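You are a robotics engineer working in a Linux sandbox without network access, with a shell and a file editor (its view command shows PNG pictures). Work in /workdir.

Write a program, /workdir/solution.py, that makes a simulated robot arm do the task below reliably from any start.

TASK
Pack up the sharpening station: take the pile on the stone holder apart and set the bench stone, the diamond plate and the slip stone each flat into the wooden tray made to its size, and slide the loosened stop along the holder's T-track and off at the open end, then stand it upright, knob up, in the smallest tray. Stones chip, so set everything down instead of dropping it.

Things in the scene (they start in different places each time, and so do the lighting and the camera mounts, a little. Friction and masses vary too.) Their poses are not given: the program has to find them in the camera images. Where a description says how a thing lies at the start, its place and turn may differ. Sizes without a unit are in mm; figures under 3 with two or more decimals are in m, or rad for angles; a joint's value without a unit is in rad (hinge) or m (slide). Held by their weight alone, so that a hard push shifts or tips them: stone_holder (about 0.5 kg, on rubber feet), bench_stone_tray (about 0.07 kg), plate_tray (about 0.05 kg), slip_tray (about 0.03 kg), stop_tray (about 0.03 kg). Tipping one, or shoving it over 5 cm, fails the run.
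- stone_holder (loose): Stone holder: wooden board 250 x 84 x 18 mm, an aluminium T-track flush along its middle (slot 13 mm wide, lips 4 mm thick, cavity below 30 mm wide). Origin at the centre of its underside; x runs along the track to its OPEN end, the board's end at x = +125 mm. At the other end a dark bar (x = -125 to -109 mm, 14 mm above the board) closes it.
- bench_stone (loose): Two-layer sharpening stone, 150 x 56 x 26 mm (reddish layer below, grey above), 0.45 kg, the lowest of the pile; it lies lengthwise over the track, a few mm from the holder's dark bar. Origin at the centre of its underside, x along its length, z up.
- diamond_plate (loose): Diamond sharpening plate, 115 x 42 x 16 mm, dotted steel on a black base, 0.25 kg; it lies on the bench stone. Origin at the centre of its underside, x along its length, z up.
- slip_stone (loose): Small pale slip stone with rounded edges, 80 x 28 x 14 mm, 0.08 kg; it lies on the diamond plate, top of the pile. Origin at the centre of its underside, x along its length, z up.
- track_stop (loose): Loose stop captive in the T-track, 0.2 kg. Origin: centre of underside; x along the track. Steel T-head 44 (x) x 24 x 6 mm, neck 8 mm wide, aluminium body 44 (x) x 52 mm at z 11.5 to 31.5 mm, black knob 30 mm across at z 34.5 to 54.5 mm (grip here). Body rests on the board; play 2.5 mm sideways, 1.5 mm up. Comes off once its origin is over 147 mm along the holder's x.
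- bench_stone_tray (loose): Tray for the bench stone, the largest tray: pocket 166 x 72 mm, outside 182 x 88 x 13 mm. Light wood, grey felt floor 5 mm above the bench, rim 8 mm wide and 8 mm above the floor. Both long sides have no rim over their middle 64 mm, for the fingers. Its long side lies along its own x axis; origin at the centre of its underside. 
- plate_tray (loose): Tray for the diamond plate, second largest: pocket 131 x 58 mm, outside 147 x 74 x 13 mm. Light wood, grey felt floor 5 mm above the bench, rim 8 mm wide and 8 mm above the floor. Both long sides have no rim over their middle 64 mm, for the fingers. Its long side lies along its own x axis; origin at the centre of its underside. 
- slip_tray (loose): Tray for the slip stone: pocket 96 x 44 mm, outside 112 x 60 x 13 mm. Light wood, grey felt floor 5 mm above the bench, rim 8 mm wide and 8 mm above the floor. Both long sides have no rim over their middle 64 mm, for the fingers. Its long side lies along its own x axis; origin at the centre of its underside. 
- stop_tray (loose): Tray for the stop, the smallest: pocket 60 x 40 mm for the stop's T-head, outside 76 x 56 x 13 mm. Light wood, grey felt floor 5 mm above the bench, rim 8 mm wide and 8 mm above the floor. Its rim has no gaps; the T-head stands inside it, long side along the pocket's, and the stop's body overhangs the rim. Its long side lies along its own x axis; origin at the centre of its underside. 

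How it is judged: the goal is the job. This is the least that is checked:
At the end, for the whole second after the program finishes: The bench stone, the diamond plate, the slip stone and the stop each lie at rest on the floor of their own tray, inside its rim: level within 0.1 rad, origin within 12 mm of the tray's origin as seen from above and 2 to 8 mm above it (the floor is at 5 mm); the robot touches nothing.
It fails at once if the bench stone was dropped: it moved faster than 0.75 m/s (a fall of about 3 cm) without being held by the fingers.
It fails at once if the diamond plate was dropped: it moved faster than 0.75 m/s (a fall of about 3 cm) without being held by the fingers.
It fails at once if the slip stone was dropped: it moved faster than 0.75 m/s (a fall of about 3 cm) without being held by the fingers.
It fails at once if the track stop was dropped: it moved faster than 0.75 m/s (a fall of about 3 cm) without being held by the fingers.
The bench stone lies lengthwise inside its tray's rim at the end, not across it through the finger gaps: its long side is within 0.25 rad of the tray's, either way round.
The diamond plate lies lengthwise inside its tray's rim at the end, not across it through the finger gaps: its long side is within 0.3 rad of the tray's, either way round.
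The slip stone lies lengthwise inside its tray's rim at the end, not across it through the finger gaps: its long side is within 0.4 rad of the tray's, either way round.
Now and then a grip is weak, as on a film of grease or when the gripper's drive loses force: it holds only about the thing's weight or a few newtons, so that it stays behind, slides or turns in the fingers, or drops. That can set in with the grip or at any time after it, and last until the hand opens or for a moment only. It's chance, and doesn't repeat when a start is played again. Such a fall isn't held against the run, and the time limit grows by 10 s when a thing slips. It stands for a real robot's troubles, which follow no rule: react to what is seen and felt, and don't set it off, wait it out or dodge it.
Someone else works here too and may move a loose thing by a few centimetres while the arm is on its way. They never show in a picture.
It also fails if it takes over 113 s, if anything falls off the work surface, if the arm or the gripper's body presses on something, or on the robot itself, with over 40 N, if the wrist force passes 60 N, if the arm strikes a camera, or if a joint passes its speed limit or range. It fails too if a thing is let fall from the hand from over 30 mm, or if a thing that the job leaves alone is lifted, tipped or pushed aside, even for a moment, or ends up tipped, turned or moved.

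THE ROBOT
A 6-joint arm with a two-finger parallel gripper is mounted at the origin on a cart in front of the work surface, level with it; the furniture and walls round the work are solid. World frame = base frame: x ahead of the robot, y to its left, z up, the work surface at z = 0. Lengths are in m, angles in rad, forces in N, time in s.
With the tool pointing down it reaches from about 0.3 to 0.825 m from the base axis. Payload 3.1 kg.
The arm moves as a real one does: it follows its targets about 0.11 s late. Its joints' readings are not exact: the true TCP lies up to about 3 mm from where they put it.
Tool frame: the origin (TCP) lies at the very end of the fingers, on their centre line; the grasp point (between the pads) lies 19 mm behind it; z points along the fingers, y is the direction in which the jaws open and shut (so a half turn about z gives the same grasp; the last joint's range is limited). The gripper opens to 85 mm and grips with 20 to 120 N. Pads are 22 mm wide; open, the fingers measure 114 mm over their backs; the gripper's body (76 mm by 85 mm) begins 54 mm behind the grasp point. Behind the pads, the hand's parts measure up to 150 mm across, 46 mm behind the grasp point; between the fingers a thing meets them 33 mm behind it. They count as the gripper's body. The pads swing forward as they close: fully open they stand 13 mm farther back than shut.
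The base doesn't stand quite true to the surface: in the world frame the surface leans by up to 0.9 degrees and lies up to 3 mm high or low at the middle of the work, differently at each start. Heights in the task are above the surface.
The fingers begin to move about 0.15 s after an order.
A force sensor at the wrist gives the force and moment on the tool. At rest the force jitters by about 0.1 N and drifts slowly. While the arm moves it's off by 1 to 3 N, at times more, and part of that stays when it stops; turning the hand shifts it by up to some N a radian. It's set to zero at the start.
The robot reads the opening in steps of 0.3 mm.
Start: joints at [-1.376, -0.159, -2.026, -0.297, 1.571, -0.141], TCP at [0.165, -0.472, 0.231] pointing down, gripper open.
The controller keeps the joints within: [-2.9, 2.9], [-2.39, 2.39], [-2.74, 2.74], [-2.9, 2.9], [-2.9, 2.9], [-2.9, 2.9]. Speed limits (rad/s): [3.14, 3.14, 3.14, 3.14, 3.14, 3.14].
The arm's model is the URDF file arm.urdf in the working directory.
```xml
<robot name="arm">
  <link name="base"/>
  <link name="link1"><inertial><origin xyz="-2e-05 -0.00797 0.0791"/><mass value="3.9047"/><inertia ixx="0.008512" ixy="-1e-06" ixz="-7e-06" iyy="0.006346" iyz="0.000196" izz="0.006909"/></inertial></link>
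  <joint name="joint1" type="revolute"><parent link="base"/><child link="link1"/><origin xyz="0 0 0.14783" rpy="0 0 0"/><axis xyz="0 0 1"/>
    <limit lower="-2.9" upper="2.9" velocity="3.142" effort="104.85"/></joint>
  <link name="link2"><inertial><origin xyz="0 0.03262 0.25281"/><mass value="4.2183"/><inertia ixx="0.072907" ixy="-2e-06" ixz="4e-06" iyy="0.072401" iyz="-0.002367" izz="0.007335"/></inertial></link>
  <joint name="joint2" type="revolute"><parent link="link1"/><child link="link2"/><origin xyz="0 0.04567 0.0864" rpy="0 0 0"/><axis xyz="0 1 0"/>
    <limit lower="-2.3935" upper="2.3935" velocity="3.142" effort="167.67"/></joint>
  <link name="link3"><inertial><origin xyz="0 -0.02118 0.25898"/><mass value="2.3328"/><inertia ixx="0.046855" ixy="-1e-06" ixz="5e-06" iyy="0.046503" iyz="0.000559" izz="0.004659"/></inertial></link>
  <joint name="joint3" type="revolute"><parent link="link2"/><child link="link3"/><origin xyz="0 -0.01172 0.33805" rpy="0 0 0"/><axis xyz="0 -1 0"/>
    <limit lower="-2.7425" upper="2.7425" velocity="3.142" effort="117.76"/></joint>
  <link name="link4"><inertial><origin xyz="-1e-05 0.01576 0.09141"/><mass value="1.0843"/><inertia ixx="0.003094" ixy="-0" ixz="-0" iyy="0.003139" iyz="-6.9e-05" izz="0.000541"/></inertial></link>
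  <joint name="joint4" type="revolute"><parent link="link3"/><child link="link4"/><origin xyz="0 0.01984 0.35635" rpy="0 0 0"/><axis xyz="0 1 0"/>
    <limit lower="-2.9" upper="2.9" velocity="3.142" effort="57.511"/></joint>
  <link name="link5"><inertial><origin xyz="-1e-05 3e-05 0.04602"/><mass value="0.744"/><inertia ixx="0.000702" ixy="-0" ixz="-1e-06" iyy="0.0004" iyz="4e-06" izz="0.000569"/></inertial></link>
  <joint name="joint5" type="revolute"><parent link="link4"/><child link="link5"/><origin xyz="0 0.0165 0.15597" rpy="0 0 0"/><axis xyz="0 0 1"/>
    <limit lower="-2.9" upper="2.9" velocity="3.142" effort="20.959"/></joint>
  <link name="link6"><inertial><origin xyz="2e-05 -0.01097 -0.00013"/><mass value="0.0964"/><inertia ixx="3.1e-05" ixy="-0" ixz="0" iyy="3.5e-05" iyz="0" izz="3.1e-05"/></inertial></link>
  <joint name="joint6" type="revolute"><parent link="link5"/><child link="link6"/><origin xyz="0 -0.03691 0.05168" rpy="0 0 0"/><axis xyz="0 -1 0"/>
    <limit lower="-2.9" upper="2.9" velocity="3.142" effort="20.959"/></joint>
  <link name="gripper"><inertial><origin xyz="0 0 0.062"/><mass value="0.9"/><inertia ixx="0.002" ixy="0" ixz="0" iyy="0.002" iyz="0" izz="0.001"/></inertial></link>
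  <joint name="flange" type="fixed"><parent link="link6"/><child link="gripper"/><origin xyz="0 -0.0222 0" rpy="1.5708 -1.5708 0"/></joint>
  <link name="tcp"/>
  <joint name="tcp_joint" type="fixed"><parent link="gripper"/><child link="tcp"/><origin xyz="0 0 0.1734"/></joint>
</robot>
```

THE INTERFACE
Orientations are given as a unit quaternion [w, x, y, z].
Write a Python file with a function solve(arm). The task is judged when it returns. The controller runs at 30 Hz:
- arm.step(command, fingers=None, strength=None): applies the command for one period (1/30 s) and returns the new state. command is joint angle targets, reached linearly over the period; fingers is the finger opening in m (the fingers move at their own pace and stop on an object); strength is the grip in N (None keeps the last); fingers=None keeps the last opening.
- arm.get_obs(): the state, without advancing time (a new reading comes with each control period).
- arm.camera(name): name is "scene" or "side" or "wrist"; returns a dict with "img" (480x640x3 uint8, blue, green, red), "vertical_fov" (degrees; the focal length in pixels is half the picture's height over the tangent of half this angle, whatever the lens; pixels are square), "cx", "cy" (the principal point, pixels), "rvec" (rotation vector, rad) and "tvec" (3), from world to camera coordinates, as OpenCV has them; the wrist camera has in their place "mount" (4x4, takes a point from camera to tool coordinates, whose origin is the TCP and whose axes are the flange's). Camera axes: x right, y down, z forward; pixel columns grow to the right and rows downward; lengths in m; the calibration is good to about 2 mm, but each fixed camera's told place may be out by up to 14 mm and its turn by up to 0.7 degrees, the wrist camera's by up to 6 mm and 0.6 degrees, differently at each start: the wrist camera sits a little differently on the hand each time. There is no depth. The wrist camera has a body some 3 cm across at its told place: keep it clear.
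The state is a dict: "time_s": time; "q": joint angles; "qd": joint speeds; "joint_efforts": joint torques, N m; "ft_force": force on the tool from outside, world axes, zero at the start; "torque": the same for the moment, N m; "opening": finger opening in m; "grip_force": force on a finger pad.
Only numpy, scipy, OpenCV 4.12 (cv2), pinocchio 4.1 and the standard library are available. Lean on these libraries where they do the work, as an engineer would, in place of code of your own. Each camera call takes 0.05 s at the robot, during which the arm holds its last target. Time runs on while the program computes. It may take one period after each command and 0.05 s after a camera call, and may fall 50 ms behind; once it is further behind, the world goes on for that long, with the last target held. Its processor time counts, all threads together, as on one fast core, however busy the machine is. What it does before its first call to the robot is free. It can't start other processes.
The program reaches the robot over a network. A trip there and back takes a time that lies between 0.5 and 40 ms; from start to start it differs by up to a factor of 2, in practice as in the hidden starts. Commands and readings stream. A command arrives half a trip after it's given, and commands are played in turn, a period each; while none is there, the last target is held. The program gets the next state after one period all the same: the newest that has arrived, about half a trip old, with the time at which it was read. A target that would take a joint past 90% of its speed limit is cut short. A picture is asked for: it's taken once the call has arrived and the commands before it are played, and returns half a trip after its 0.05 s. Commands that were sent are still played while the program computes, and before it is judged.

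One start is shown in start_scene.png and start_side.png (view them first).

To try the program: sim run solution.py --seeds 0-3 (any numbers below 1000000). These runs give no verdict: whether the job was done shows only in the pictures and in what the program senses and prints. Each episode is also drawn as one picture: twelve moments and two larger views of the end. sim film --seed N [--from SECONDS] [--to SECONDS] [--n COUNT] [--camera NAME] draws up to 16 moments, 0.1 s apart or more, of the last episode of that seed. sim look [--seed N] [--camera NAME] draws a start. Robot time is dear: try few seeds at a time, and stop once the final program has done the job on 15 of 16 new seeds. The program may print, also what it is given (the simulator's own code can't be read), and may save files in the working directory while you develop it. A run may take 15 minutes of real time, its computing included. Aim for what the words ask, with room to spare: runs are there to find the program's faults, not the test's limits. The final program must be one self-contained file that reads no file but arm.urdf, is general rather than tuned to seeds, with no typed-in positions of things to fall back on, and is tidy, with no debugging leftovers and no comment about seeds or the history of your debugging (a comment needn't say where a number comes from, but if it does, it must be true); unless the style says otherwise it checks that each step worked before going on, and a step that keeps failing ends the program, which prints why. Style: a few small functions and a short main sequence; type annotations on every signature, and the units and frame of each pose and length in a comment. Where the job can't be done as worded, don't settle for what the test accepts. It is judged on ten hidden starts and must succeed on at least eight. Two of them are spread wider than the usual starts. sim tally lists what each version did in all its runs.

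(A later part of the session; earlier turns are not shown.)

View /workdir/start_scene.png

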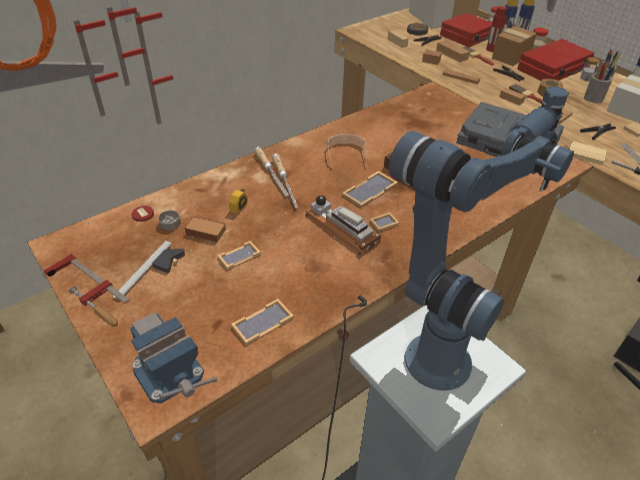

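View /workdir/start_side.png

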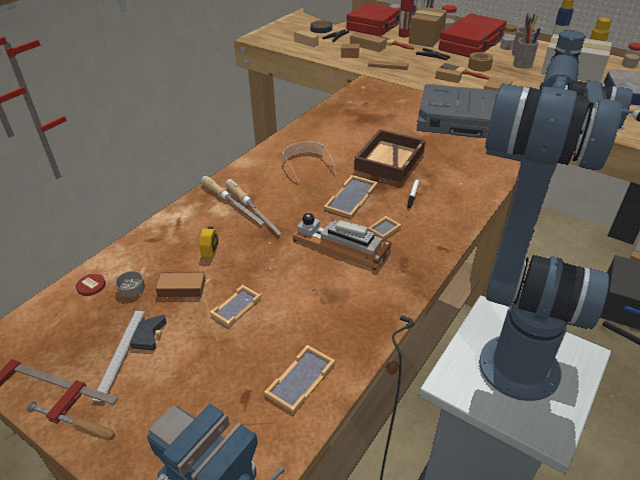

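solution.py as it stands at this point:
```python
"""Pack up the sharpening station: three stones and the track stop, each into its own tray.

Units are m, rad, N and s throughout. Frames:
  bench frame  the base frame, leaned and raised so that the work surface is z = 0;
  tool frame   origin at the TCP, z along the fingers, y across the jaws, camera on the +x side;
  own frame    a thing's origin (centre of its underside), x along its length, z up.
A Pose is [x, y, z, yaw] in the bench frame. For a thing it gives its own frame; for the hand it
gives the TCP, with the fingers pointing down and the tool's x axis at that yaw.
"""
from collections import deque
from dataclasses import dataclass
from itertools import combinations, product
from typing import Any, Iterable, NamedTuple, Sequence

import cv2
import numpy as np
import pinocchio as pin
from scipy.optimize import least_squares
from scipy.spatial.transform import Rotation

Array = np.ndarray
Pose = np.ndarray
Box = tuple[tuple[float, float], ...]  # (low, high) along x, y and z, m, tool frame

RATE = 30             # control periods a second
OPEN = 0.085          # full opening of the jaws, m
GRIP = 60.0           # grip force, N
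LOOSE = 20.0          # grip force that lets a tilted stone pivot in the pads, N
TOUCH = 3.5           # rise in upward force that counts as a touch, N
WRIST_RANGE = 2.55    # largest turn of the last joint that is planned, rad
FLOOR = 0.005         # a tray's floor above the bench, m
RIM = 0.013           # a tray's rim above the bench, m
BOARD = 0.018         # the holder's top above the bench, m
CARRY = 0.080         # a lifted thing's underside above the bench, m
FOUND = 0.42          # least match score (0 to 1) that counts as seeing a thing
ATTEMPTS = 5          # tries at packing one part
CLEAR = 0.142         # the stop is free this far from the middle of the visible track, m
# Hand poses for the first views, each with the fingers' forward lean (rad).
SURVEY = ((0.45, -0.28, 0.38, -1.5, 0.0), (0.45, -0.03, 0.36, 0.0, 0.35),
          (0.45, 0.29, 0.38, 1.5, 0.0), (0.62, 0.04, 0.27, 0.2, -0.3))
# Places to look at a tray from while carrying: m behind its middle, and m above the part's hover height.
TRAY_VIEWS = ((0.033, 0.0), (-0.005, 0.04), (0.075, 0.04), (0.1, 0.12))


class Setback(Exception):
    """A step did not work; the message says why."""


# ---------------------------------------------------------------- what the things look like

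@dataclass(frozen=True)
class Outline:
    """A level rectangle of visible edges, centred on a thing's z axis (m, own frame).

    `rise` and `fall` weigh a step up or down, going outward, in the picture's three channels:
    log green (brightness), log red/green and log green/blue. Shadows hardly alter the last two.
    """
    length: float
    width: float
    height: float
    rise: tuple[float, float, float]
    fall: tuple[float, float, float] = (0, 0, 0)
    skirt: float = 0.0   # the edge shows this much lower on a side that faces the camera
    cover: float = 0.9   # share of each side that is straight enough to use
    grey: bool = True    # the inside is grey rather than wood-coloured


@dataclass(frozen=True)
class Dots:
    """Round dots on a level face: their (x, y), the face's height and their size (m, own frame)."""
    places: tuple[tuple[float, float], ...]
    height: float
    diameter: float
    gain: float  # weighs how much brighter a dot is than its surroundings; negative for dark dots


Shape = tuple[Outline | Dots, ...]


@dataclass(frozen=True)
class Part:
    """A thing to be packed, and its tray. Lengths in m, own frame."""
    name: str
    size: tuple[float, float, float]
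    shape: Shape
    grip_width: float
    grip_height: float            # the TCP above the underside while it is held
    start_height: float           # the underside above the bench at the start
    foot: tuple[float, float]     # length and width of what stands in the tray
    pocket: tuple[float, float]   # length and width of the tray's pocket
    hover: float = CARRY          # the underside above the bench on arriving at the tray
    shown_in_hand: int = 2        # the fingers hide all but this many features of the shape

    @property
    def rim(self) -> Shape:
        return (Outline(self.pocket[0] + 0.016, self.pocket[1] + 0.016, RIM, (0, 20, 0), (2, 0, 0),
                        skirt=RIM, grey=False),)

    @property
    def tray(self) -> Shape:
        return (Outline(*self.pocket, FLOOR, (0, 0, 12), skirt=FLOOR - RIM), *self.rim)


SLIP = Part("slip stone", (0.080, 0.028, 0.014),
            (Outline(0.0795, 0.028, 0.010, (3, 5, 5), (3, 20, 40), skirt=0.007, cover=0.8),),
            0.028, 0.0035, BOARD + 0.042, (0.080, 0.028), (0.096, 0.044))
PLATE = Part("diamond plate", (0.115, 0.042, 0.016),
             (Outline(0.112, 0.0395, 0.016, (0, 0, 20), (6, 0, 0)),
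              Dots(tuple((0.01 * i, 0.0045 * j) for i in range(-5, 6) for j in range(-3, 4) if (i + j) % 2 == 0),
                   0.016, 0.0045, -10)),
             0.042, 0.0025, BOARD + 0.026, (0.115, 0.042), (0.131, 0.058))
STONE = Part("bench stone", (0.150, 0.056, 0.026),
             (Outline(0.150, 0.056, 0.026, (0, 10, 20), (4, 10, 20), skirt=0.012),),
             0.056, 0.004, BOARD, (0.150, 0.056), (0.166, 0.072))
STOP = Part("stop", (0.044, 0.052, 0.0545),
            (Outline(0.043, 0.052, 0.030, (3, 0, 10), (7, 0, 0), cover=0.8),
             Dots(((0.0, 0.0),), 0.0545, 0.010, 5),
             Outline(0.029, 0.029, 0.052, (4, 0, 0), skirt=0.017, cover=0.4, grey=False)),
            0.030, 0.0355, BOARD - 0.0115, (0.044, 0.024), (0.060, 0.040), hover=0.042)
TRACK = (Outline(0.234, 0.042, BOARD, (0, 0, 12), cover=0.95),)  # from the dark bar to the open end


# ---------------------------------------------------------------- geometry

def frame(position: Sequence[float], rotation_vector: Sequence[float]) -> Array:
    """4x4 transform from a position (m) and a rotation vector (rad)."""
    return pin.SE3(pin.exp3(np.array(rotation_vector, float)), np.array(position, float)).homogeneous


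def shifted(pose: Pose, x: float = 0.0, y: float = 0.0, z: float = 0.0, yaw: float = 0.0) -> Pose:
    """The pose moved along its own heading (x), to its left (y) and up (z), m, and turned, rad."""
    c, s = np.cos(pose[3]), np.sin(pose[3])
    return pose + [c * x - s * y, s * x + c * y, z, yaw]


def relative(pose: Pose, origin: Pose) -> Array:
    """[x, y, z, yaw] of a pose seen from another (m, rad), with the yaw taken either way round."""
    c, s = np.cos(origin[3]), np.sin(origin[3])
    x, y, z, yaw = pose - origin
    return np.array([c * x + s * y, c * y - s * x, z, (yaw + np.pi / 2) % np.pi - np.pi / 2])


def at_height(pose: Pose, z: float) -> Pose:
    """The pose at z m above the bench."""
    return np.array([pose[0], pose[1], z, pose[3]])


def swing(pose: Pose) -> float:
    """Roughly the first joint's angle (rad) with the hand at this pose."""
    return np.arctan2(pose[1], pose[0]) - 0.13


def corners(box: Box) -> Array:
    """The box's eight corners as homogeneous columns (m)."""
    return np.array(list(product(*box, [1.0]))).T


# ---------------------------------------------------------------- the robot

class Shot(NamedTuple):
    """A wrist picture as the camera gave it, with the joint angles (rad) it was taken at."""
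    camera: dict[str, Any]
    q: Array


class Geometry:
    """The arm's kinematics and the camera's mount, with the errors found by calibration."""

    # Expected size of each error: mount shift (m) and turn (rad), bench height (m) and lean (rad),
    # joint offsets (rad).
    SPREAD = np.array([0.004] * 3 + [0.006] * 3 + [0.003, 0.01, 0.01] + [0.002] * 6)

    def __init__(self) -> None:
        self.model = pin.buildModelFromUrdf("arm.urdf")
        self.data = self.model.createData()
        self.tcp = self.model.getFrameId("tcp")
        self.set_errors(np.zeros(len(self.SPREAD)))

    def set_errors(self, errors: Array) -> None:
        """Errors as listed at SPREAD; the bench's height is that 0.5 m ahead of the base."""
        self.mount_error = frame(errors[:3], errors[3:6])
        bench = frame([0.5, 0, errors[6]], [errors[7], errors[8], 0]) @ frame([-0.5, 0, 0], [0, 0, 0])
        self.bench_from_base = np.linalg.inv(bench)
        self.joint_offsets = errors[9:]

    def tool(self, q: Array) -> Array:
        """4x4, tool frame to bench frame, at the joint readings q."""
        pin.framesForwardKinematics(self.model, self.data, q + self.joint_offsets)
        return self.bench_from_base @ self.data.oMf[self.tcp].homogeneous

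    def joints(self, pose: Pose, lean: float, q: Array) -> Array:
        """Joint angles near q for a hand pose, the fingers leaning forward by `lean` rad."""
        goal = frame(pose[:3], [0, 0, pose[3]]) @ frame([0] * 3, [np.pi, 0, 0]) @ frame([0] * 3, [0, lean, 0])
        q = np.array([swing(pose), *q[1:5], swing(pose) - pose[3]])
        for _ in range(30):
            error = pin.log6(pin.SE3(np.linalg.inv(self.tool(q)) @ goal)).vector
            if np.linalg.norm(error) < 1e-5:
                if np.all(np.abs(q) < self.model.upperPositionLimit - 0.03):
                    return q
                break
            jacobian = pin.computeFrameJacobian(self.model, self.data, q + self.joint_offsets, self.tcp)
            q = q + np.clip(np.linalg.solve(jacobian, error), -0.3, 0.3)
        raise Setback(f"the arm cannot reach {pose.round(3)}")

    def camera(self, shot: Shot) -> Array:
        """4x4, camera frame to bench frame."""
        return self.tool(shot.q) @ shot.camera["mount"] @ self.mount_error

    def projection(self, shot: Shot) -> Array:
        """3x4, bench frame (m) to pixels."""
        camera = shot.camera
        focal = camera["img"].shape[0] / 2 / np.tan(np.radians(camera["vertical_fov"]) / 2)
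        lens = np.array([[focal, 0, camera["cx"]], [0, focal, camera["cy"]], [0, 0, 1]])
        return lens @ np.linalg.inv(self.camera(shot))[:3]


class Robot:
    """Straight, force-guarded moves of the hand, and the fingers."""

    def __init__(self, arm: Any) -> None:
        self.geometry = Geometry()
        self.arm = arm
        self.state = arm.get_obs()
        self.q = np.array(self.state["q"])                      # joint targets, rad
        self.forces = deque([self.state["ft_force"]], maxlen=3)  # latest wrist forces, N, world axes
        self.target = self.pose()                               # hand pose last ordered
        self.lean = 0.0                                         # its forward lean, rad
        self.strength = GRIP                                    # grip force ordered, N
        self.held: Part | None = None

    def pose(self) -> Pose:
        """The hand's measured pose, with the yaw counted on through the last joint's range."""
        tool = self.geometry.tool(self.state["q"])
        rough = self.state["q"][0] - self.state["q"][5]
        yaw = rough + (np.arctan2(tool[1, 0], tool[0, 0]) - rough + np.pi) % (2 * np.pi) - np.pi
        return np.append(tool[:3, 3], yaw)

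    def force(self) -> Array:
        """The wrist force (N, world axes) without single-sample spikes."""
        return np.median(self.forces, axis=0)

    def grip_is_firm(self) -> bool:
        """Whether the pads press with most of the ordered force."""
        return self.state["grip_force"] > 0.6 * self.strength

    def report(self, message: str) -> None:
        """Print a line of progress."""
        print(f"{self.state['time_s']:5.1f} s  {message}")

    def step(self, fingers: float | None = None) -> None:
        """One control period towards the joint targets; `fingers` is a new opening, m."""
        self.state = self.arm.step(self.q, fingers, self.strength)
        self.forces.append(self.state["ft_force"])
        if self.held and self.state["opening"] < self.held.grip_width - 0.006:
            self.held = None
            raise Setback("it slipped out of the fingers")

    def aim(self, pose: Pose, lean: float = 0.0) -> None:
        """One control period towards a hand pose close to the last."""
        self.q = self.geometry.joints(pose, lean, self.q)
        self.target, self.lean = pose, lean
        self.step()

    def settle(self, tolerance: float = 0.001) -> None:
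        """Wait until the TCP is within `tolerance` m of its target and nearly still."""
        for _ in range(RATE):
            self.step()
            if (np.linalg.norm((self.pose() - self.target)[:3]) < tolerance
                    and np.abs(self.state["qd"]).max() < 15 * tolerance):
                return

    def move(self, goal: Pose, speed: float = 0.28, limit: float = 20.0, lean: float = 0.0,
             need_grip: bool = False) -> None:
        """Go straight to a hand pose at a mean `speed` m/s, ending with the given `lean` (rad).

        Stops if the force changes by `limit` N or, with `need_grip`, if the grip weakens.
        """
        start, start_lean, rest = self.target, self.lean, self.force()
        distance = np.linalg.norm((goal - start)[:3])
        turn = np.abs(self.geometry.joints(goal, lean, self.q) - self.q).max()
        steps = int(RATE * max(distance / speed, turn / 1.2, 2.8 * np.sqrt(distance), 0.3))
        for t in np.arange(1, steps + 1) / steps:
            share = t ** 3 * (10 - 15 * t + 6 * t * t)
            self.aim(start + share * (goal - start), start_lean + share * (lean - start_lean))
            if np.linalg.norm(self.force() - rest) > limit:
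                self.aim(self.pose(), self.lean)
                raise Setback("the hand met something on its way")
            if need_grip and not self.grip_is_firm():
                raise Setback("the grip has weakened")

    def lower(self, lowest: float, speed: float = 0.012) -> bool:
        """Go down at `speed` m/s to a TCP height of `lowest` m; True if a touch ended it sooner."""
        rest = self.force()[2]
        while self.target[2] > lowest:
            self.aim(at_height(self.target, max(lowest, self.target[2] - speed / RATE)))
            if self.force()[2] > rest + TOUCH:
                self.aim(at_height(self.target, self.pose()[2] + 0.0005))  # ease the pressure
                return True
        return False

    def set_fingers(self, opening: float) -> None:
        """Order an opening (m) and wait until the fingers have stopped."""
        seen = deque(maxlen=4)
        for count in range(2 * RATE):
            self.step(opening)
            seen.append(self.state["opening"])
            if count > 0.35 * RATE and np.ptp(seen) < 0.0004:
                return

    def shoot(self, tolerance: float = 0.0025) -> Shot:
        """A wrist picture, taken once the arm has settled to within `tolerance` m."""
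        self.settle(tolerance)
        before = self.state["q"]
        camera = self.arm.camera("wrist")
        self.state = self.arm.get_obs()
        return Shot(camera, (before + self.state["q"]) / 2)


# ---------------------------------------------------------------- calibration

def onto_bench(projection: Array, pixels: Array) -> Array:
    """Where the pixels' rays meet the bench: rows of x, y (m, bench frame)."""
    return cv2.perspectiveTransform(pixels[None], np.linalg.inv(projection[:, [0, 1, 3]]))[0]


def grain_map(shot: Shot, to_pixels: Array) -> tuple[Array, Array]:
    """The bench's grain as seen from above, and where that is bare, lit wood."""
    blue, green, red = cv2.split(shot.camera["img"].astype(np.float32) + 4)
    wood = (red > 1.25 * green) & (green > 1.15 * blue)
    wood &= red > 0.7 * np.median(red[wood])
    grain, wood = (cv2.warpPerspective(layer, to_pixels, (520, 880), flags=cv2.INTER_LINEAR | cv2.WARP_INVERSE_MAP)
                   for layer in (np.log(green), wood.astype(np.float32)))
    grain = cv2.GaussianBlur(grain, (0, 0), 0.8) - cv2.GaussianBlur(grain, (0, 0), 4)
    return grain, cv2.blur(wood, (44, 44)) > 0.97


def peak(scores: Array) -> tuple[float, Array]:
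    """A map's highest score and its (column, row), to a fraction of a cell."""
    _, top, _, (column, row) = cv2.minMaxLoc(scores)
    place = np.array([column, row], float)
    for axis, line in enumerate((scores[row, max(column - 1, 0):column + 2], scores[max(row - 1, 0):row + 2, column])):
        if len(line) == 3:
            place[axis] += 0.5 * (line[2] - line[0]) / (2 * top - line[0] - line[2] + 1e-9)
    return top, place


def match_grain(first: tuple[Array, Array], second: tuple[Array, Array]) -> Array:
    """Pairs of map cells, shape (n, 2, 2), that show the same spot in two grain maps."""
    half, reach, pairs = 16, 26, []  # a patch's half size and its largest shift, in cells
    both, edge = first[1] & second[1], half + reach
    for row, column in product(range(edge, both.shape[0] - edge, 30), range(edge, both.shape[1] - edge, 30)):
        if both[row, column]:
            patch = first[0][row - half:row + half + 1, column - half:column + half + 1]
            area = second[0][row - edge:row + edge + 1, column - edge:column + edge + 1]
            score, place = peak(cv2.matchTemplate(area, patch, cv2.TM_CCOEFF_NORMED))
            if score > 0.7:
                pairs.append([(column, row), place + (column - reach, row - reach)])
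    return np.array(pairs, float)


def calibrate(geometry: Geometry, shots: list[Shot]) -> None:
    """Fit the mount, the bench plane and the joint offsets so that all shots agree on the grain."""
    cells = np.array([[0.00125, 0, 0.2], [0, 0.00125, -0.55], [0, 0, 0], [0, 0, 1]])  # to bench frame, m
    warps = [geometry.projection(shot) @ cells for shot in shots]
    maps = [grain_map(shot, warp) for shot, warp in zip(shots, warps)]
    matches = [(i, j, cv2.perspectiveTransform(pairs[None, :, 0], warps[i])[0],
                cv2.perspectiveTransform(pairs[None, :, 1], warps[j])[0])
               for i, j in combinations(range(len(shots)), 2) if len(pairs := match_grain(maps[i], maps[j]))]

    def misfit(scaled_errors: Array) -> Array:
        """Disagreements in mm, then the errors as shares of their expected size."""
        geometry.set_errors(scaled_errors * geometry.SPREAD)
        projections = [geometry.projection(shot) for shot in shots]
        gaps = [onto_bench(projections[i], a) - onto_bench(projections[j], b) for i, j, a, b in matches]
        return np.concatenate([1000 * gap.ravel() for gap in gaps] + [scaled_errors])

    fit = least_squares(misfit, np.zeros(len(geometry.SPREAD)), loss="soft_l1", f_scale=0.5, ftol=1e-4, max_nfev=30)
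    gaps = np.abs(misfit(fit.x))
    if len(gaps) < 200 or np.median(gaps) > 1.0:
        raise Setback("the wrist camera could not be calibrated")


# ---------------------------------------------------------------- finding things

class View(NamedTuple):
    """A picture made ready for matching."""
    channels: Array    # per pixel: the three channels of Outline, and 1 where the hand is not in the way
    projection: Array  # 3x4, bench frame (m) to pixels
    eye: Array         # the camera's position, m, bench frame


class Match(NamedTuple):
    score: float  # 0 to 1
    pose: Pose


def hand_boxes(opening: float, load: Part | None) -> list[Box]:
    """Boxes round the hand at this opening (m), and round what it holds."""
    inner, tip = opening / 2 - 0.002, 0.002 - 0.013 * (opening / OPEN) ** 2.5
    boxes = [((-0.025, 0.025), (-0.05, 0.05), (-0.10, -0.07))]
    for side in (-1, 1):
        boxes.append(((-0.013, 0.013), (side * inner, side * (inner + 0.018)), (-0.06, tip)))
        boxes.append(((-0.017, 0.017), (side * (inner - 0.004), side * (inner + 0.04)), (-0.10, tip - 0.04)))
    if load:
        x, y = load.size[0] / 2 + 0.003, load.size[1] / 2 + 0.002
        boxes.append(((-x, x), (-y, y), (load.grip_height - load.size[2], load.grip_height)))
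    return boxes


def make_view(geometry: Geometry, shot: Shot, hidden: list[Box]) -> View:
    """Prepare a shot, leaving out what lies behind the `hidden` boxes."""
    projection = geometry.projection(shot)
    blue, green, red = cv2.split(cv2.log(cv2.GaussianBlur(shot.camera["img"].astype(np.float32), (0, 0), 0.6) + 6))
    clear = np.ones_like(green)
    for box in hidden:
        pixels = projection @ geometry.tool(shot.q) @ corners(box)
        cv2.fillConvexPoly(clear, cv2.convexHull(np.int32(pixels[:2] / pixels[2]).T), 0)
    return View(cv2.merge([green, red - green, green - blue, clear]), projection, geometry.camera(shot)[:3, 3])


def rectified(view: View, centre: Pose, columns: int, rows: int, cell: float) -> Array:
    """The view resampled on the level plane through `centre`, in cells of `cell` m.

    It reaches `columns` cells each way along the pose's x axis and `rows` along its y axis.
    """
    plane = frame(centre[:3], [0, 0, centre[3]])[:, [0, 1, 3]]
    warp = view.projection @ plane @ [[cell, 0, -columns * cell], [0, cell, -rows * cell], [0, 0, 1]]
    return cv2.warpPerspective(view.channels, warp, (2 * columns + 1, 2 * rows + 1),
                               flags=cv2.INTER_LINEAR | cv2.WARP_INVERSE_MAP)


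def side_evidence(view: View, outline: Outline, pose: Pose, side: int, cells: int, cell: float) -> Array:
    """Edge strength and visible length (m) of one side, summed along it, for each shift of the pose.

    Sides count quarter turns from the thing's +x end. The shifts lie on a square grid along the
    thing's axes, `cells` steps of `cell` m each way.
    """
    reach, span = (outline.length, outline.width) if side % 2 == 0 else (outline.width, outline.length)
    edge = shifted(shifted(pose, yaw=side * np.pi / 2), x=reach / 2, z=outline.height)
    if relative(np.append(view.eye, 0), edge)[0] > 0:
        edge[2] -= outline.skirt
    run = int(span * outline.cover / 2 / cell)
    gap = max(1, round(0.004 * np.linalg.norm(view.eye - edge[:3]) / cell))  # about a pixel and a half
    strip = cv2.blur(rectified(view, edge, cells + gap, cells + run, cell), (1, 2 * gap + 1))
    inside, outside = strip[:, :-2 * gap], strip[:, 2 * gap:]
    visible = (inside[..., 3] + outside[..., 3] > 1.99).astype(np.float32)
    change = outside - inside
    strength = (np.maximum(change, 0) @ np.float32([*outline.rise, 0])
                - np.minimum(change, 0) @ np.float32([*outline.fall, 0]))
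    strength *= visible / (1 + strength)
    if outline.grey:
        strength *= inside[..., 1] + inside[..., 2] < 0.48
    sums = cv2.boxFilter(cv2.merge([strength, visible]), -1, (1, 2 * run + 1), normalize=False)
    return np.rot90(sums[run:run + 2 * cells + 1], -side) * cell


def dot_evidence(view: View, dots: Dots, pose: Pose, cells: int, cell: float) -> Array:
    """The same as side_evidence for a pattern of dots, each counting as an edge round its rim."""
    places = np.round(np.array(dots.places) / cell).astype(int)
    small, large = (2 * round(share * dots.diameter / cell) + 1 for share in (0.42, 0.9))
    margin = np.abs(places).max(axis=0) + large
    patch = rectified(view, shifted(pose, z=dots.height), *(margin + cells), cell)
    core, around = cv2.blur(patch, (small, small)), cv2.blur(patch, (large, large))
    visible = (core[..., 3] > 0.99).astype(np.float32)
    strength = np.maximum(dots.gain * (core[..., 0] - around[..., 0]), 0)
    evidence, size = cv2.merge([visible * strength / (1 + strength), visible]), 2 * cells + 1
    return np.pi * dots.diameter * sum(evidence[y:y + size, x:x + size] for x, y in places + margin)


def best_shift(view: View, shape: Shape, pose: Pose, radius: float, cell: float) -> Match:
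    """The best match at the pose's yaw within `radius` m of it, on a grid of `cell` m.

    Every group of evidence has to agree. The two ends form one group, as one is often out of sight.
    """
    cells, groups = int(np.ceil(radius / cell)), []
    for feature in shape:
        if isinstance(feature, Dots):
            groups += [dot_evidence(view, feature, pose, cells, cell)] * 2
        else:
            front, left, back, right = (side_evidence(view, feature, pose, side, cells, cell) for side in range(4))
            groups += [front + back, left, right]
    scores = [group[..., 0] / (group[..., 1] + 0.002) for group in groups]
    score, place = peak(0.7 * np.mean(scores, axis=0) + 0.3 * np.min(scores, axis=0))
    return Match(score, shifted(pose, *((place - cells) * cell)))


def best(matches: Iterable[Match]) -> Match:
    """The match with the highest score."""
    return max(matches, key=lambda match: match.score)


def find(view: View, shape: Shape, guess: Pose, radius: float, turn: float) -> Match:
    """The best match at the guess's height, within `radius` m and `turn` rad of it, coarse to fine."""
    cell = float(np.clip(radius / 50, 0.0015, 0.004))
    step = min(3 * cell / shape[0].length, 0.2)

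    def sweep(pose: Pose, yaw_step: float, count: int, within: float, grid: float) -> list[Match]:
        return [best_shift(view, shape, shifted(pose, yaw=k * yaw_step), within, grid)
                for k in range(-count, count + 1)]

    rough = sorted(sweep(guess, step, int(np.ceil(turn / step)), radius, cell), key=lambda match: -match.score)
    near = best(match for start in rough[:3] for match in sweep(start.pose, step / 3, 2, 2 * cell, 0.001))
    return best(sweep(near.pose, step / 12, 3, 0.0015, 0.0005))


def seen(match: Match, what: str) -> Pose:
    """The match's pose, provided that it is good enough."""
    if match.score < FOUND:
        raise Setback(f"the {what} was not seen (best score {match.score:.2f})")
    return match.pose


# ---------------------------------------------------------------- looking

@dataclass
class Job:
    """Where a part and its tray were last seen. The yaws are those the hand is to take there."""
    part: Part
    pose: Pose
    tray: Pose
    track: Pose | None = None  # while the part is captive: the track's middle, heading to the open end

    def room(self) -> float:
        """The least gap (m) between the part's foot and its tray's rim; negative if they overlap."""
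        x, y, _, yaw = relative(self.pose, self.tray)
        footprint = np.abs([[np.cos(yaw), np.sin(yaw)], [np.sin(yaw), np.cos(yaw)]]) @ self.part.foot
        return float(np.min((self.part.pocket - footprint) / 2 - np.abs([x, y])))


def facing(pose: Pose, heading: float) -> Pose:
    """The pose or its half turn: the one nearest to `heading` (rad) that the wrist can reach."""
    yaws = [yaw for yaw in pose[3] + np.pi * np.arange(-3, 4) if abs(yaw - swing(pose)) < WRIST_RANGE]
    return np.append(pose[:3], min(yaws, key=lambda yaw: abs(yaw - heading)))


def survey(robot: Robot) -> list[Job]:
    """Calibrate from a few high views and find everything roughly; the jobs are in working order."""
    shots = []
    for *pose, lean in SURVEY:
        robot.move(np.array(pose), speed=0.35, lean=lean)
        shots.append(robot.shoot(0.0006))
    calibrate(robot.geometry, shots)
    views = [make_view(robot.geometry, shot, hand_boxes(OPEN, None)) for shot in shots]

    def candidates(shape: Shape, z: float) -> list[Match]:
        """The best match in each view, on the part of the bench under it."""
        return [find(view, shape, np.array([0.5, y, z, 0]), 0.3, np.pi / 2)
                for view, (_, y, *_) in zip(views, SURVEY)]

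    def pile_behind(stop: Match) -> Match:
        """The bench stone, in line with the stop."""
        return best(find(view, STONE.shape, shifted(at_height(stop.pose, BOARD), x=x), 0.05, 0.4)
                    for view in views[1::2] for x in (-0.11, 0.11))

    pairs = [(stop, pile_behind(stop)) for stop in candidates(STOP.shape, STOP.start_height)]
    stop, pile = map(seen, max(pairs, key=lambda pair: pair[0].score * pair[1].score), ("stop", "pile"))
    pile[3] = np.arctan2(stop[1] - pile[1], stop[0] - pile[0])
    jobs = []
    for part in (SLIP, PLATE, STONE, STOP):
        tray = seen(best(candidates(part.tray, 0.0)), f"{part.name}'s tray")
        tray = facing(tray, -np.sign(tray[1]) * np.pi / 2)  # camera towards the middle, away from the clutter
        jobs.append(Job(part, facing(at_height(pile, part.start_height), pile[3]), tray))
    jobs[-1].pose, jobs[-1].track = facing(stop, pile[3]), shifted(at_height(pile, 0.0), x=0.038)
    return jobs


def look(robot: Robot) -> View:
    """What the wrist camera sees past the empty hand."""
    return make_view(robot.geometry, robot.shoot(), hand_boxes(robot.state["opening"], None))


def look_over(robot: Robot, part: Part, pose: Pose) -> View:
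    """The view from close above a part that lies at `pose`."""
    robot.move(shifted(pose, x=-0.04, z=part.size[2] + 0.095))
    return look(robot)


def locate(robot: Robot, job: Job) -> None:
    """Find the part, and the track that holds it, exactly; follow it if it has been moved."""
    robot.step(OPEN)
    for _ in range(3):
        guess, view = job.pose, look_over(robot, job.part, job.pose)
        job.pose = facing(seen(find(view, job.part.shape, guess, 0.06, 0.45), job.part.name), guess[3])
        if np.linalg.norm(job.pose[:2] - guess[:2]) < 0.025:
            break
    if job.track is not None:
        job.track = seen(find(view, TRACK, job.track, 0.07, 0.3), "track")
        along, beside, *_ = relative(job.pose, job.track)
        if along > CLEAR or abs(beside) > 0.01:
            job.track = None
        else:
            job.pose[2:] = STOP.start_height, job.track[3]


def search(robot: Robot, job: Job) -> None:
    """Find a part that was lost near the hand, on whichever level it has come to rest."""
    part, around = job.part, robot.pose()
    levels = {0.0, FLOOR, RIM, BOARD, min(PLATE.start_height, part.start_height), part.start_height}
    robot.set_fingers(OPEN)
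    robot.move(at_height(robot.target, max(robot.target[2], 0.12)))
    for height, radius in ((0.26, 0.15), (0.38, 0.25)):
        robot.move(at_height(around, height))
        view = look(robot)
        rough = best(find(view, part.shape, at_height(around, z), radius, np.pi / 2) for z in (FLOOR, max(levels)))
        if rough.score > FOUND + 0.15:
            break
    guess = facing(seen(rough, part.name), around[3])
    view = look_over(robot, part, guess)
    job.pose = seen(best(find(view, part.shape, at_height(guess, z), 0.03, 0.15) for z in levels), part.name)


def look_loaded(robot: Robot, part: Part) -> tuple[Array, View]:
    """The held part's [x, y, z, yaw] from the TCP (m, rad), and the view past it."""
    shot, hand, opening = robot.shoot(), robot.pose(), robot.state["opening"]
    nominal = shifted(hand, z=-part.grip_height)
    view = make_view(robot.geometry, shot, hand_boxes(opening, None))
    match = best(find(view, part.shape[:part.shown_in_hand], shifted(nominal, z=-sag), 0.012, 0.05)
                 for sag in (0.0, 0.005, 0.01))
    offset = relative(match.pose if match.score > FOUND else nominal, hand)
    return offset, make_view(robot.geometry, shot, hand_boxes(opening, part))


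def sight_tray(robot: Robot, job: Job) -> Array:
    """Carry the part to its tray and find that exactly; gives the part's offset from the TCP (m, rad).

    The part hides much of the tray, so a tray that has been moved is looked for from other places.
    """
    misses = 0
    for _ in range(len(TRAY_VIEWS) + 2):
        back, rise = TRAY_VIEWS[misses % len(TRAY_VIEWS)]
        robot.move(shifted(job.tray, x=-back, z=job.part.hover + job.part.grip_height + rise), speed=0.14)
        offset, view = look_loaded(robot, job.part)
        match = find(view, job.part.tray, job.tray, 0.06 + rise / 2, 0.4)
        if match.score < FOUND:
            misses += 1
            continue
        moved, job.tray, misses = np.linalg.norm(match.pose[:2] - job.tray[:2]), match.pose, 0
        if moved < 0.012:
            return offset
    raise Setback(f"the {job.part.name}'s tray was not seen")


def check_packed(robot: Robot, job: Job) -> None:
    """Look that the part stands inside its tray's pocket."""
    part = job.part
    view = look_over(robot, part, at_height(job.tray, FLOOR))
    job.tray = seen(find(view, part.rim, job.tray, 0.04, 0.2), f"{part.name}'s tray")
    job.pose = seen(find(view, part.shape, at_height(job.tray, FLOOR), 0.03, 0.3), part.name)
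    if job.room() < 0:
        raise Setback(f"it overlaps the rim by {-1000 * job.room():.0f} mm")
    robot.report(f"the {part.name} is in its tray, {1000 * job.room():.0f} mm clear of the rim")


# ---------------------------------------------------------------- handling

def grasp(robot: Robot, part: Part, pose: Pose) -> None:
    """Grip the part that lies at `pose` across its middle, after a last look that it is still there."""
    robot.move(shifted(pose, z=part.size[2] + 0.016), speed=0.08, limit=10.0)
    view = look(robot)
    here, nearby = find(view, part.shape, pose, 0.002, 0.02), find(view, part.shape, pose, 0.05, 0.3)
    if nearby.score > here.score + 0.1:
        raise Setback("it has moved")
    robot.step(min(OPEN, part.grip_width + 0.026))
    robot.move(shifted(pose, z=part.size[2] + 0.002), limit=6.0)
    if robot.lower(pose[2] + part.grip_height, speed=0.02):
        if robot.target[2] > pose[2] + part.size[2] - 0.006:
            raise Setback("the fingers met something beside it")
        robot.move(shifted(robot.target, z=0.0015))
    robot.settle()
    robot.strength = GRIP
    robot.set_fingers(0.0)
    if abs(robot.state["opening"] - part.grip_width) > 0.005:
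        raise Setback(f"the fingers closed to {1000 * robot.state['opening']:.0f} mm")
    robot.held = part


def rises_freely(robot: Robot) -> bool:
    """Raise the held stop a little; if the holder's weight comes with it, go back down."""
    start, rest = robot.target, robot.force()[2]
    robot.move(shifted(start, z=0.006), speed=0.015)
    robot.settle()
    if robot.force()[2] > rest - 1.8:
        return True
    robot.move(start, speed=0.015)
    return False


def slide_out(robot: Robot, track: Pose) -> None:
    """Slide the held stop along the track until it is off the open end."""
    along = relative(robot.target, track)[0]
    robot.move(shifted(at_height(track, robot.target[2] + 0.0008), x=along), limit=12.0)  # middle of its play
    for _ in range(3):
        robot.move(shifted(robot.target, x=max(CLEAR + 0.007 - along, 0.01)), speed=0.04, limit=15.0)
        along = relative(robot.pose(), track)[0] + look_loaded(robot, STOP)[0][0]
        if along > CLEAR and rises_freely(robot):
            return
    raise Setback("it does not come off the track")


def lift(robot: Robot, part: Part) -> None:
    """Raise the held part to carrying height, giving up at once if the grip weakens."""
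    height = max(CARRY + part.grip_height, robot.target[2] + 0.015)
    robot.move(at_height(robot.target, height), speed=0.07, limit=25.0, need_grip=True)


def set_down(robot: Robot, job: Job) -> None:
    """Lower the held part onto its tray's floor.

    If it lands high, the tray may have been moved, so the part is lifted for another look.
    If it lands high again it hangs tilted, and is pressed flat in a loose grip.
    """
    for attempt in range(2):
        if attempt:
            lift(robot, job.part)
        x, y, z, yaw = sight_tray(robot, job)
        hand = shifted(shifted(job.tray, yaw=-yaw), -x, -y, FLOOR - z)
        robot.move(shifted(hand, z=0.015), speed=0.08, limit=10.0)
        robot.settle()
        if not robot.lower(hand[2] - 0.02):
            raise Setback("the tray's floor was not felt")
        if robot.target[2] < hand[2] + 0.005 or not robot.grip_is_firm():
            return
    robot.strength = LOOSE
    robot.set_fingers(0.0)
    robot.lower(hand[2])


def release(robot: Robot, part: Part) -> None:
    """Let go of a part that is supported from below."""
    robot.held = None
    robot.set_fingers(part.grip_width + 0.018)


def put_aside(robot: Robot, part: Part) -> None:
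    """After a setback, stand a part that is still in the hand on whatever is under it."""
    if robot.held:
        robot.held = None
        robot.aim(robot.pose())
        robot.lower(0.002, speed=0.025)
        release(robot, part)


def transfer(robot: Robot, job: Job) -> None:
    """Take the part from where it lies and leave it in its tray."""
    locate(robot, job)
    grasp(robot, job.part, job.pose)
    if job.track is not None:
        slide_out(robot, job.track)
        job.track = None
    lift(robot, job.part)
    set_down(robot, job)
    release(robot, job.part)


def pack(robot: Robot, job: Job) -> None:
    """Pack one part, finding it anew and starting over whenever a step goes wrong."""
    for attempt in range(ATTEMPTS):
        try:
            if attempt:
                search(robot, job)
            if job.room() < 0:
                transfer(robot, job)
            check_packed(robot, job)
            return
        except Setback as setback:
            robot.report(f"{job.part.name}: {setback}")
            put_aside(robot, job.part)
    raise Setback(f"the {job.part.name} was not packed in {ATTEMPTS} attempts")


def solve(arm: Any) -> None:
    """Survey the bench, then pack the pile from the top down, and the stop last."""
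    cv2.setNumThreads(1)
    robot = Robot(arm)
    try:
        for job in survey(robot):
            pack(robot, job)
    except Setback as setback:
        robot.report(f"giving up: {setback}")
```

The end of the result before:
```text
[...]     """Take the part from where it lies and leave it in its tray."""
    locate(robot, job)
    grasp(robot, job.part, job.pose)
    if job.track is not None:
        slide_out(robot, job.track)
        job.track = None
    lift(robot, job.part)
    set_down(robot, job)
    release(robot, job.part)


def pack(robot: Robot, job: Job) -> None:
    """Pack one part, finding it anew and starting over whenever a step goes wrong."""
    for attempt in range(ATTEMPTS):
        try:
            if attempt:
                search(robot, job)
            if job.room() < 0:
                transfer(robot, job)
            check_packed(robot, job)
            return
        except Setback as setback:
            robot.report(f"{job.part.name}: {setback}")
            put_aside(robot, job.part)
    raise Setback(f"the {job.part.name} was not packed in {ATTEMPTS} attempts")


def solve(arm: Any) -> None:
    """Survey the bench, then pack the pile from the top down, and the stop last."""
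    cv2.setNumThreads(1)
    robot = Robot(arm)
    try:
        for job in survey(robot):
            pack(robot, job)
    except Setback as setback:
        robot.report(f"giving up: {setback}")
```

```bash
cd /workdir; python3 - <<'E'
s=open('dev/core.py').read()
def rep(a,b):
    global s
    assert a in s,a
    s=s.replace(a,b)
rep("from scipy.spatial.transform import Rotation\n","")
rep("CLEAR = 0.142         # the stop is free this far from the middle of the visible track, m","ROOM = 0.001          # least gap to the rim for a part to count as packed, m\nCLEAR = 0.142         # the stop is free, with 3 mm to spare, this far from the visible track's middle, m")
rep("if job.room() < 0:\n        raise Setback(f\"it overlaps the rim by {-1000 * job.room():.0f} mm\")","if job.room() < ROOM:\n        raise Setback(\"it lies on or against the rim\")")
rep("if job.room() < 0:","if job.room() < ROOM:")
rep("1.25 * green) & (green > 1.15","1.2 * green) & (green > 1.12")
rep("        seen = deque(maxlen=4)","        latest = deque(maxlen=4)");rep("seen.append","latest.append");rep("np.ptp(seen)","np.ptp(latest)")
rep("    def rim(self) -> Shape:\n","    def rim(self) -> Shape:\n        \"\"\"The tray's outer edge, which shows even with the part inside.\"\"\"\n")
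rep("    def tray(self) -> Shape:\n","    def tray(self) -> Shape:\n        \"\"\"The empty tray: its felt floor and its outer edge.\"\"\"\n")
a=s.index('SLIP = Part(');b=s.index("TRACK = ")
s=s[:a]+'''SLIP = Part(
    "slip stone", size=(0.080, 0.028, 0.014), foot=(0.080, 0.028), pocket=(0.096, 0.044),
    grip_width=0.028, grip_height=0.0035, start_height=BOARD + 0.042,
    shape=(Outline(0.0795, 0.028, 0.010, (3, 5, 5), (3, 20, 40), skirt=0.007, cover=0.8),))
PLATE_DOTS = tuple((0.01 * i, 0.0045 * j) for i in range(-5, 6) for j in range(-3, 4) if (i + j) % 2 == 0)
PLATE = Part(
    "diamond plate", size=(0.115, 0.042, 0.016), foot=(0.115, 0.042), pocket=(0.131, 0.058),
    grip_width=0.042, grip_height=0.0025, start_height=BOARD + 0.026,
    shape=(Outline(0.112, 0.0395, 0.016, (0, 0, 20), (6, 0, 0)), Dots(PLATE_DOTS, 0.016, 0.0045, -10)))
STONE = Part(
    "bench stone", size=(0.150, 0.056, 0.026), foot=(0.150, 0.056), pocket=(0.166, 0.072),
    grip_width=0.056, grip_height=0.004, start_height=BOARD,
    shape=(Outline(0.150, 0.056, 0.026, (0, 10, 20), (4, 10, 20), skirt=0.012),))
STOP = Part(
    "stop", size=(0.044, 0.052, 0.0545), foot=(0.044, 0.024), pocket=(0.060, 0.040),
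    grip_width=0.030, grip_height=0.0355, start_height=BOARD - 0.0115, hover=0.042,
    shape=(Outline(0.043, 0.052, 0.030, (3, 0, 10), (7, 0, 0), cover=0.8),                  # the body
           Dots(((0.0, 0.0),), 0.0545, 0.010, 5),                                           # the knob's cap
           Outline(0.029, 0.029, 0.052, (4, 0, 0), skirt=0.017, cover=0.4, grey=False)))    # the knob
'''+s[b:]
rep("    jobs[-1].pose, jobs[-1].track = facing(stop, pile[3]), shifted(at_height(pile, 0.0), x=0.038)\n",
"    jobs[-1].pose = facing(stop, pile[3])\n    jobs[-1].track = shifted(at_height(pile, 0.0), x=0.038)  # the bench stone starts near the closed end\n")
rep('''        self.q = np.array(self.state["q"])                      # joint targets, rad
        self.forces = deque([self.state["ft_force"]], maxlen=3)  # latest wrist forces, N, world axes
        self.target = self.pose()                               # hand pose last ordered
        self.lean = 0.0                                         # its forward lean, rad
        self.strength = GRIP                                    # grip force ordered, N
''','''        self.q = np.array(self.state["q"])                       # joint targets, rad
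        self.forces = deque([self.state["ft_force"]], maxlen=3)  # latest wrist forces, N, world axes
        self.target = self.pose()                                # hand pose last ordered
        self.lean = 0.0                                          # its forward lean, rad
        self.strength = GRIP                                     # grip force ordered, N
''')
open('dev/core.py','w').write(s)
E
grep -v 'DBG' dev/core.py > solution.py; sed -n 322,455p solution.py; sim run solution.py --seeds 100-107
```

```text


# ---------------------------------------------------------------- calibration

def onto_bench(projection: Array, pixels: Array) -> Array:
    """Where the pixels' rays meet the bench: rows of x, y (m, bench frame)."""
    return cv2.perspectiveTransform(pixels[None], np.linalg.inv(projection[:, [0, 1, 3]]))[0]


def grain_map(shot: Shot, to_pixels: Array) -> tuple[Array, Array]:
    """The bench's grain as seen from above, and where that is bare, lit wood."""
    blue, green, red = cv2.split(shot.camera["img"].astype(np.float32) + 4)
    wood = (red > 1.2 * green) & (green > 1.12 * blue)
    wood &= red > 0.7 * np.median(red[wood])
    grain, wood = (cv2.warpPerspective(layer, to_pixels, (520, 880), flags=cv2.INTER_LINEAR | cv2.WARP_INVERSE_MAP)
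                   for layer in (np.log(green), wood.astype(np.float32)))
    grain = cv2.GaussianBlur(grain, (0, 0), 0.8) - cv2.GaussianBlur(grain, (0, 0), 4)
    return grain, cv2.blur(wood, (44, 44)) > 0.97


def peak(scores: Array) -> tuple[float, Array]:
    """A map's highest score and its (column, row), to a fraction of a cell."""
    _, top, _, (column, row) = cv2.minMaxLoc(scores)
    place = np.array([column, row], float)
    for axis, line in enumerate((scores[row, max(column - 1, 0):column + 2], scores[max(row - 1, 0):row + 2, column])):
        if len(line) == 3:
            place[axis] += 0.5 * (line[2] - line[0]) / (2 * top - line[0] - line[2] + 1e-9)
    return top, place


def match_grain(first: tuple[Array, Array], second: tuple[Array, Array]) -> Array:
    """Pairs of map cells, shape (n, 2, 2), that show the same spot in two grain maps."""
    half, reach, pairs = 16, 26, []  # a patch's half size and its largest shift, in cells
    both, edge = first[1] & second[1], half + reach
    for row, column in product(range(edge, both.shape[0] - edge, 30), range(edge, both.shape[1] - edge, 30)):
        if both[row, column]:
            patch = first[0][row - half:row + half + 1, column - half:column + half + 1]
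            area = second[0][row - edge:row + edge + 1, column - edge:column + edge + 1]
            score, place = peak(cv2.matchTemplate(area, patch, cv2.TM_CCOEFF_NORMED))
            if score > 0.7:
                pairs.append([(column, row), place + (column - reach, row - reach)])
    return np.array(pairs, float)


def calibrate(geometry: Geometry, shots: list[Shot]) -> None:
    """Fit the mount, the bench plane and the joint offsets so that all shots agree on the grain."""
    cells = np.array([[0.00125, 0, 0.2], [0, 0.00125, -0.55], [0, 0, 0], [0, 0, 1]])  # to bench frame, m
    warps = [geometry.projection(shot) @ cells for shot in shots]
    maps = [grain_map(shot, warp) for shot, warp in zip(shots, warps)]
    matches = [(i, j, cv2.perspectiveTransform(pairs[None, :, 0], warps[i])[0],
                cv2.perspectiveTransform(pairs[None, :, 1], warps[j])[0])
               for i, j in combinations(range(len(shots)), 2) if len(pairs := match_grain(maps[i], maps[j]))]

    def misfit(scaled_errors: Array) -> Array:
        """Disagreements in mm, then the errors as shares of their expected size."""
        geometry.set_errors(scaled_errors * geometry.SPREAD)
        projections = [geometry.projection(shot) for shot in shots]
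        gaps = [onto_bench(projections[i], a) - onto_bench(projections[j], b) for i, j, a, b in matches]
        return np.concatenate([1000 * gap.ravel() for gap in gaps] + [scaled_errors])

    fit = least_squares(misfit, np.zeros(len(geometry.SPREAD)), loss="soft_l1", f_scale=0.5, ftol=1e-4, max_nfev=30)
    gaps = np.abs(misfit(fit.x))
    if len(gaps) < 200 or np.median(gaps) > 1.0:
        raise Setback("the wrist camera could not be calibrated")


# ---------------------------------------------------------------- finding things

class View(NamedTuple):
    """A picture made ready for matching."""
    channels: Array    # per pixel: the three channels of Outline, and 1 where the hand is not in the way
    projection: Array  # 3x4, bench frame (m) to pixels
    eye: Array         # the camera's position, m, bench frame


class Match(NamedTuple):
    score: float  # 0 to 1
    pose: Pose


def hand_boxes(opening: float, load: Part | None) -> list[Box]:
    """Boxes round the hand at this opening (m), and round what it holds."""
    inner, tip = opening / 2 - 0.002, 0.002 - 0.013 * (opening / OPEN) ** 2.5
    boxes = [((-0.025, 0.025), (-0.05, 0.05), (-0.10, -0.07))]
    for side in (-1, 1):
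        boxes.append(((-0.013, 0.013), (side * inner, side * (inner + 0.018)), (-0.06, tip)))
        boxes.append(((-0.017, 0.017), (side * (inner - 0.004), side * (inner + 0.04)), (-0.10, tip - 0.04)))
    if load:
        x, y = load.size[0] / 2 + 0.003, load.size[1] / 2 + 0.002
        boxes.append(((-x, x), (-y, y), (load.grip_height - load.size[2], load.grip_height)))
    return boxes


def make_view(geometry: Geometry, shot: Shot, hidden: list[Box]) -> View:
    """Prepare a shot, leaving out what lies behind the `hidden` boxes."""
    projection = geometry.projection(shot)
    blue, green, red = cv2.split(cv2.log(cv2.GaussianBlur(shot.camera["img"].astype(np.float32), (0, 0), 0.6) + 6))
    clear = np.ones_like(green)
    for box in hidden:
        pixels = projection @ geometry.tool(shot.q) @ corners(box)
        cv2.fillConvexPoly(clear, cv2.convexHull(np.int32(pixels[:2] / pixels[2]).T), 0)
    return View(cv2.merge([green, red - green, green - blue, clear]), projection, geometry.camera(shot)[:3, 3])


def rectified(view: View, centre: Pose, columns: int, rows: int, cell: float) -> Array:
    """The view resampled on the level plane through `centre`, in cells of `cell` m.

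    It reaches `columns` cells each way along the pose's x axis and `rows` along its y axis.
    """
    plane = frame(centre[:3], [0, 0, centre[3]])[:, [0, 1, 3]]
    warp = view.projection @ plane @ [[cell, 0, -columns * cell], [0, cell, -rows * cell], [0, 0, 1]]
    return cv2.warpPerspective(view.channels, warp, (2 * columns + 1, 2 * rows + 1),
                               flags=cv2.INTER_LINEAR | cv2.WARP_INVERSE_MAP)


def side_evidence(view: View, outline: Outline, pose: Pose, side: int, cells: int, cell: float) -> Array:
    """Edge strength and visible length (m) of one side, summed along it, for each shift of the pose.

    Sides count quarter turns from the thing's +x end. The shifts lie on a square grid along the
    thing's axes, `cells` steps of `cell` m each way.
    """
    reach, span = (outline.length, outline.width) if side % 2 == 0 else (outline.width, outline.length)
    edge = shifted(shifted(pose, yaw=side * np.pi / 2), x=reach / 2, z=outline.height)
    if relative(np.append(view.eye, 0), edge)[0] > 0:
        edge[2] -= outline.skirt
    run = int(span * outline.cover / 2 / cell)
    gap = max(1, round(0.004 * np.linalg.norm(view.eye - edge[:3]) / cell))  # about a pixel and a half
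    strip = cv2.blur(rectified(view, edge, cells + gap, cells + run, cell), (1, 2 * gap + 1))
    inside, outside = strip[:, :-2 * gap], strip[:, 2 * gap:]
    visible = (inside[..., 3] + outside[..., 3] > 1.99).astype(np.float32)
    change = outside - inside
    strength = (np.maximum(change, 0) @ np.float32([*outline.rise, 0])
                - np.minimum(change, 0) @ np.float32([*outline.fall, 0]))
    strength *= visible / (1 + strength)
seed 100: ran (71.34 s, 6.58 s of it while the program computed)
  peaks (forces smoothed over 0.04 s; joint_speed as a share of its limit): {'wrist_N': 14.5, 'joint_speed': 0.71}
  printed:
     26.0 s  the slip stone is in its tray, 6 mm clear of the rim
     38.8 s  the diamond plate is in its tray, 5 mm clear of the rim
     52.6 s  the bench stone is in its tray, 8 mm clear of the rim
     70.0 s  the stop is in its tray, 7 mm clear of the rim
seed 101: ran (73.68 s, 7.31 s of it while the program computed)
  peaks (forces smoothed over 0.04 s; joint_speed as a share of its limit): {'wrist_N': 8.94, 'joint_speed': 0.72}
  printed:
     27.7 s  the slip stone is in its tray, 7 mm clear of the rim
     41.6 s  the diamond plate is in its tray, 6 mm clear of the rim
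     55.3 s  the bench stone is in its tray, 7 mm clear of the rim
     72.4 s  the stop is in its tray, 7 mm clear of the rim
seed 102: ran (71.68 s, 7.74 s of it while the program computed)
  peaks (forces smoothed over 0.04 s; joint_speed as a share of its limit): {'wrist_N': 12.19, 'joint_speed': 0.72}; upsets: ['bench_stone_tray was moved 26 mm at 17.2 s']
  printed:
     26.6 s  the slip stone is in its tray, 5 mm clear of the rim
     39.6 s  the diamond plate is in its tray, 7 mm clear of the rim
     53.6 s  the bench stone is in its tray, 4 mm clear of the rim
     70.3 s  the stop is in its tray, 7 mm clear of the rim
seed 103: ran (74.61 s, 7.58 s of it while the program computed)
  peaks (forces smoothed over 0.04 s; joint_speed as a share of its limit): {'wrist_N': 8.8, 'joint_speed': 0.73}; upsets: ['bench_stone_tray was moved 18 mm at 20.8 s']
  printed:
     26.5 s  the slip stone is in its tray, 6 mm clear of the rim
     40.1 s  the diamond plate is in its tray, 6 mm clear of the rim
     55.6 s  the bench stone is in its tray, 6 mm clear of the rim
     73.2 s  the stop is in its tray, 7 mm clear of the rim
seed 104: ran (72.92 s, 7.22 s of it while the program computed)
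  peaks (forces smoothed over 0.04 s; joint_speed as a share of its limit): {'wrist_N': 8.39, 'joint_speed': 0.72}
  printed:
     26.8 s  the slip stone is in its tray, 7 mm clear of the rim
     40.3 s  the diamond plate is in its tray, 6 mm clear of the rim
     54.5 s  the bench stone is in its tray, 5 mm clear of the rim
     71.5 s  the stop is in its tray, 7 mm clear of the rim
seed 105: ran (84.56 s, 8.85 s of it while the program computed)
  peaks (forces smoothed over 0.04 s; joint_speed as a share of its limit): {'wrist_N': 20.59, 'joint_speed': 0.72}; upsets: ['bench_stone_tray was moved 29 mm at 59.3 s']
  printed:
     27.8 s  the slip stone is in its tray, 6 mm clear of the rim
     41.6 s  the diamond plate is in its tray, 6 mm clear of the rim
     47.7 s  bench stone: the grip has weakened
     66.2 s  the bench stone is in its tray, 7 mm clear of the rim
     83.2 s  the stop is in its tray, 7 mm clear of the rim
seed 106: ran (80.23 s, 9.13 s of it while the program computed)
  peaks (forces smoothed over 0.04 s; joint_speed as a share of its limit): {'wrist_N': 13.86, 'joint_speed': 0.72}
  printed:
     20.9 s  slip stone: the grip has weakened
     36.0 s  the slip stone is in its tray, 7 mm clear of the rim
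     48.5 s  the diamond plate is in its tray, 6 mm clear of the rim
     62.1 s  the bench stone is in its tray, 7 mm clear of the rim
     78.9 s  the stop is in its tray, 7 mm clear of the rim
seed 107: ran (74.31 s, 7.57 s of it while the program computed)
  peaks (forces smoothed over 0.04 s; joint_speed as a share of its limit): {'wrist_N': 9.86, 'joint_speed': 0.73}
  printed:
     27.9 s  the slip stone is in its tray, 7 mm clear of the rim
     42.1 s  the diamond plate is in its tray, 6 mm clear of the rim
     55.8 s  the bench stone is in its tray, 7 mm clear of the rim
     72.9 s  the stop is in its tray, 7 mm clear of the rim
seed 100 drawn, picture: /workdir/pics/film_30_100.png
seed 101 drawn, picture: /workdir/pics/film_30_101.png
seed 102 drawn, picture: /workdir/pics/film_30_102.png
seed 103 drawn, picture: /workdir/pics/film_30_103.png
seed 104 drawn, picture: /workdir/pics/film_30_104.png
seed 105 drawn, picture: /workdir/pics/film_30_105.png
seed 106 drawn, picture: /workdir/pics/film_30_106.png
seed 107 drawn, picture: /workdir/pics/film_30_107.png
8 run
```

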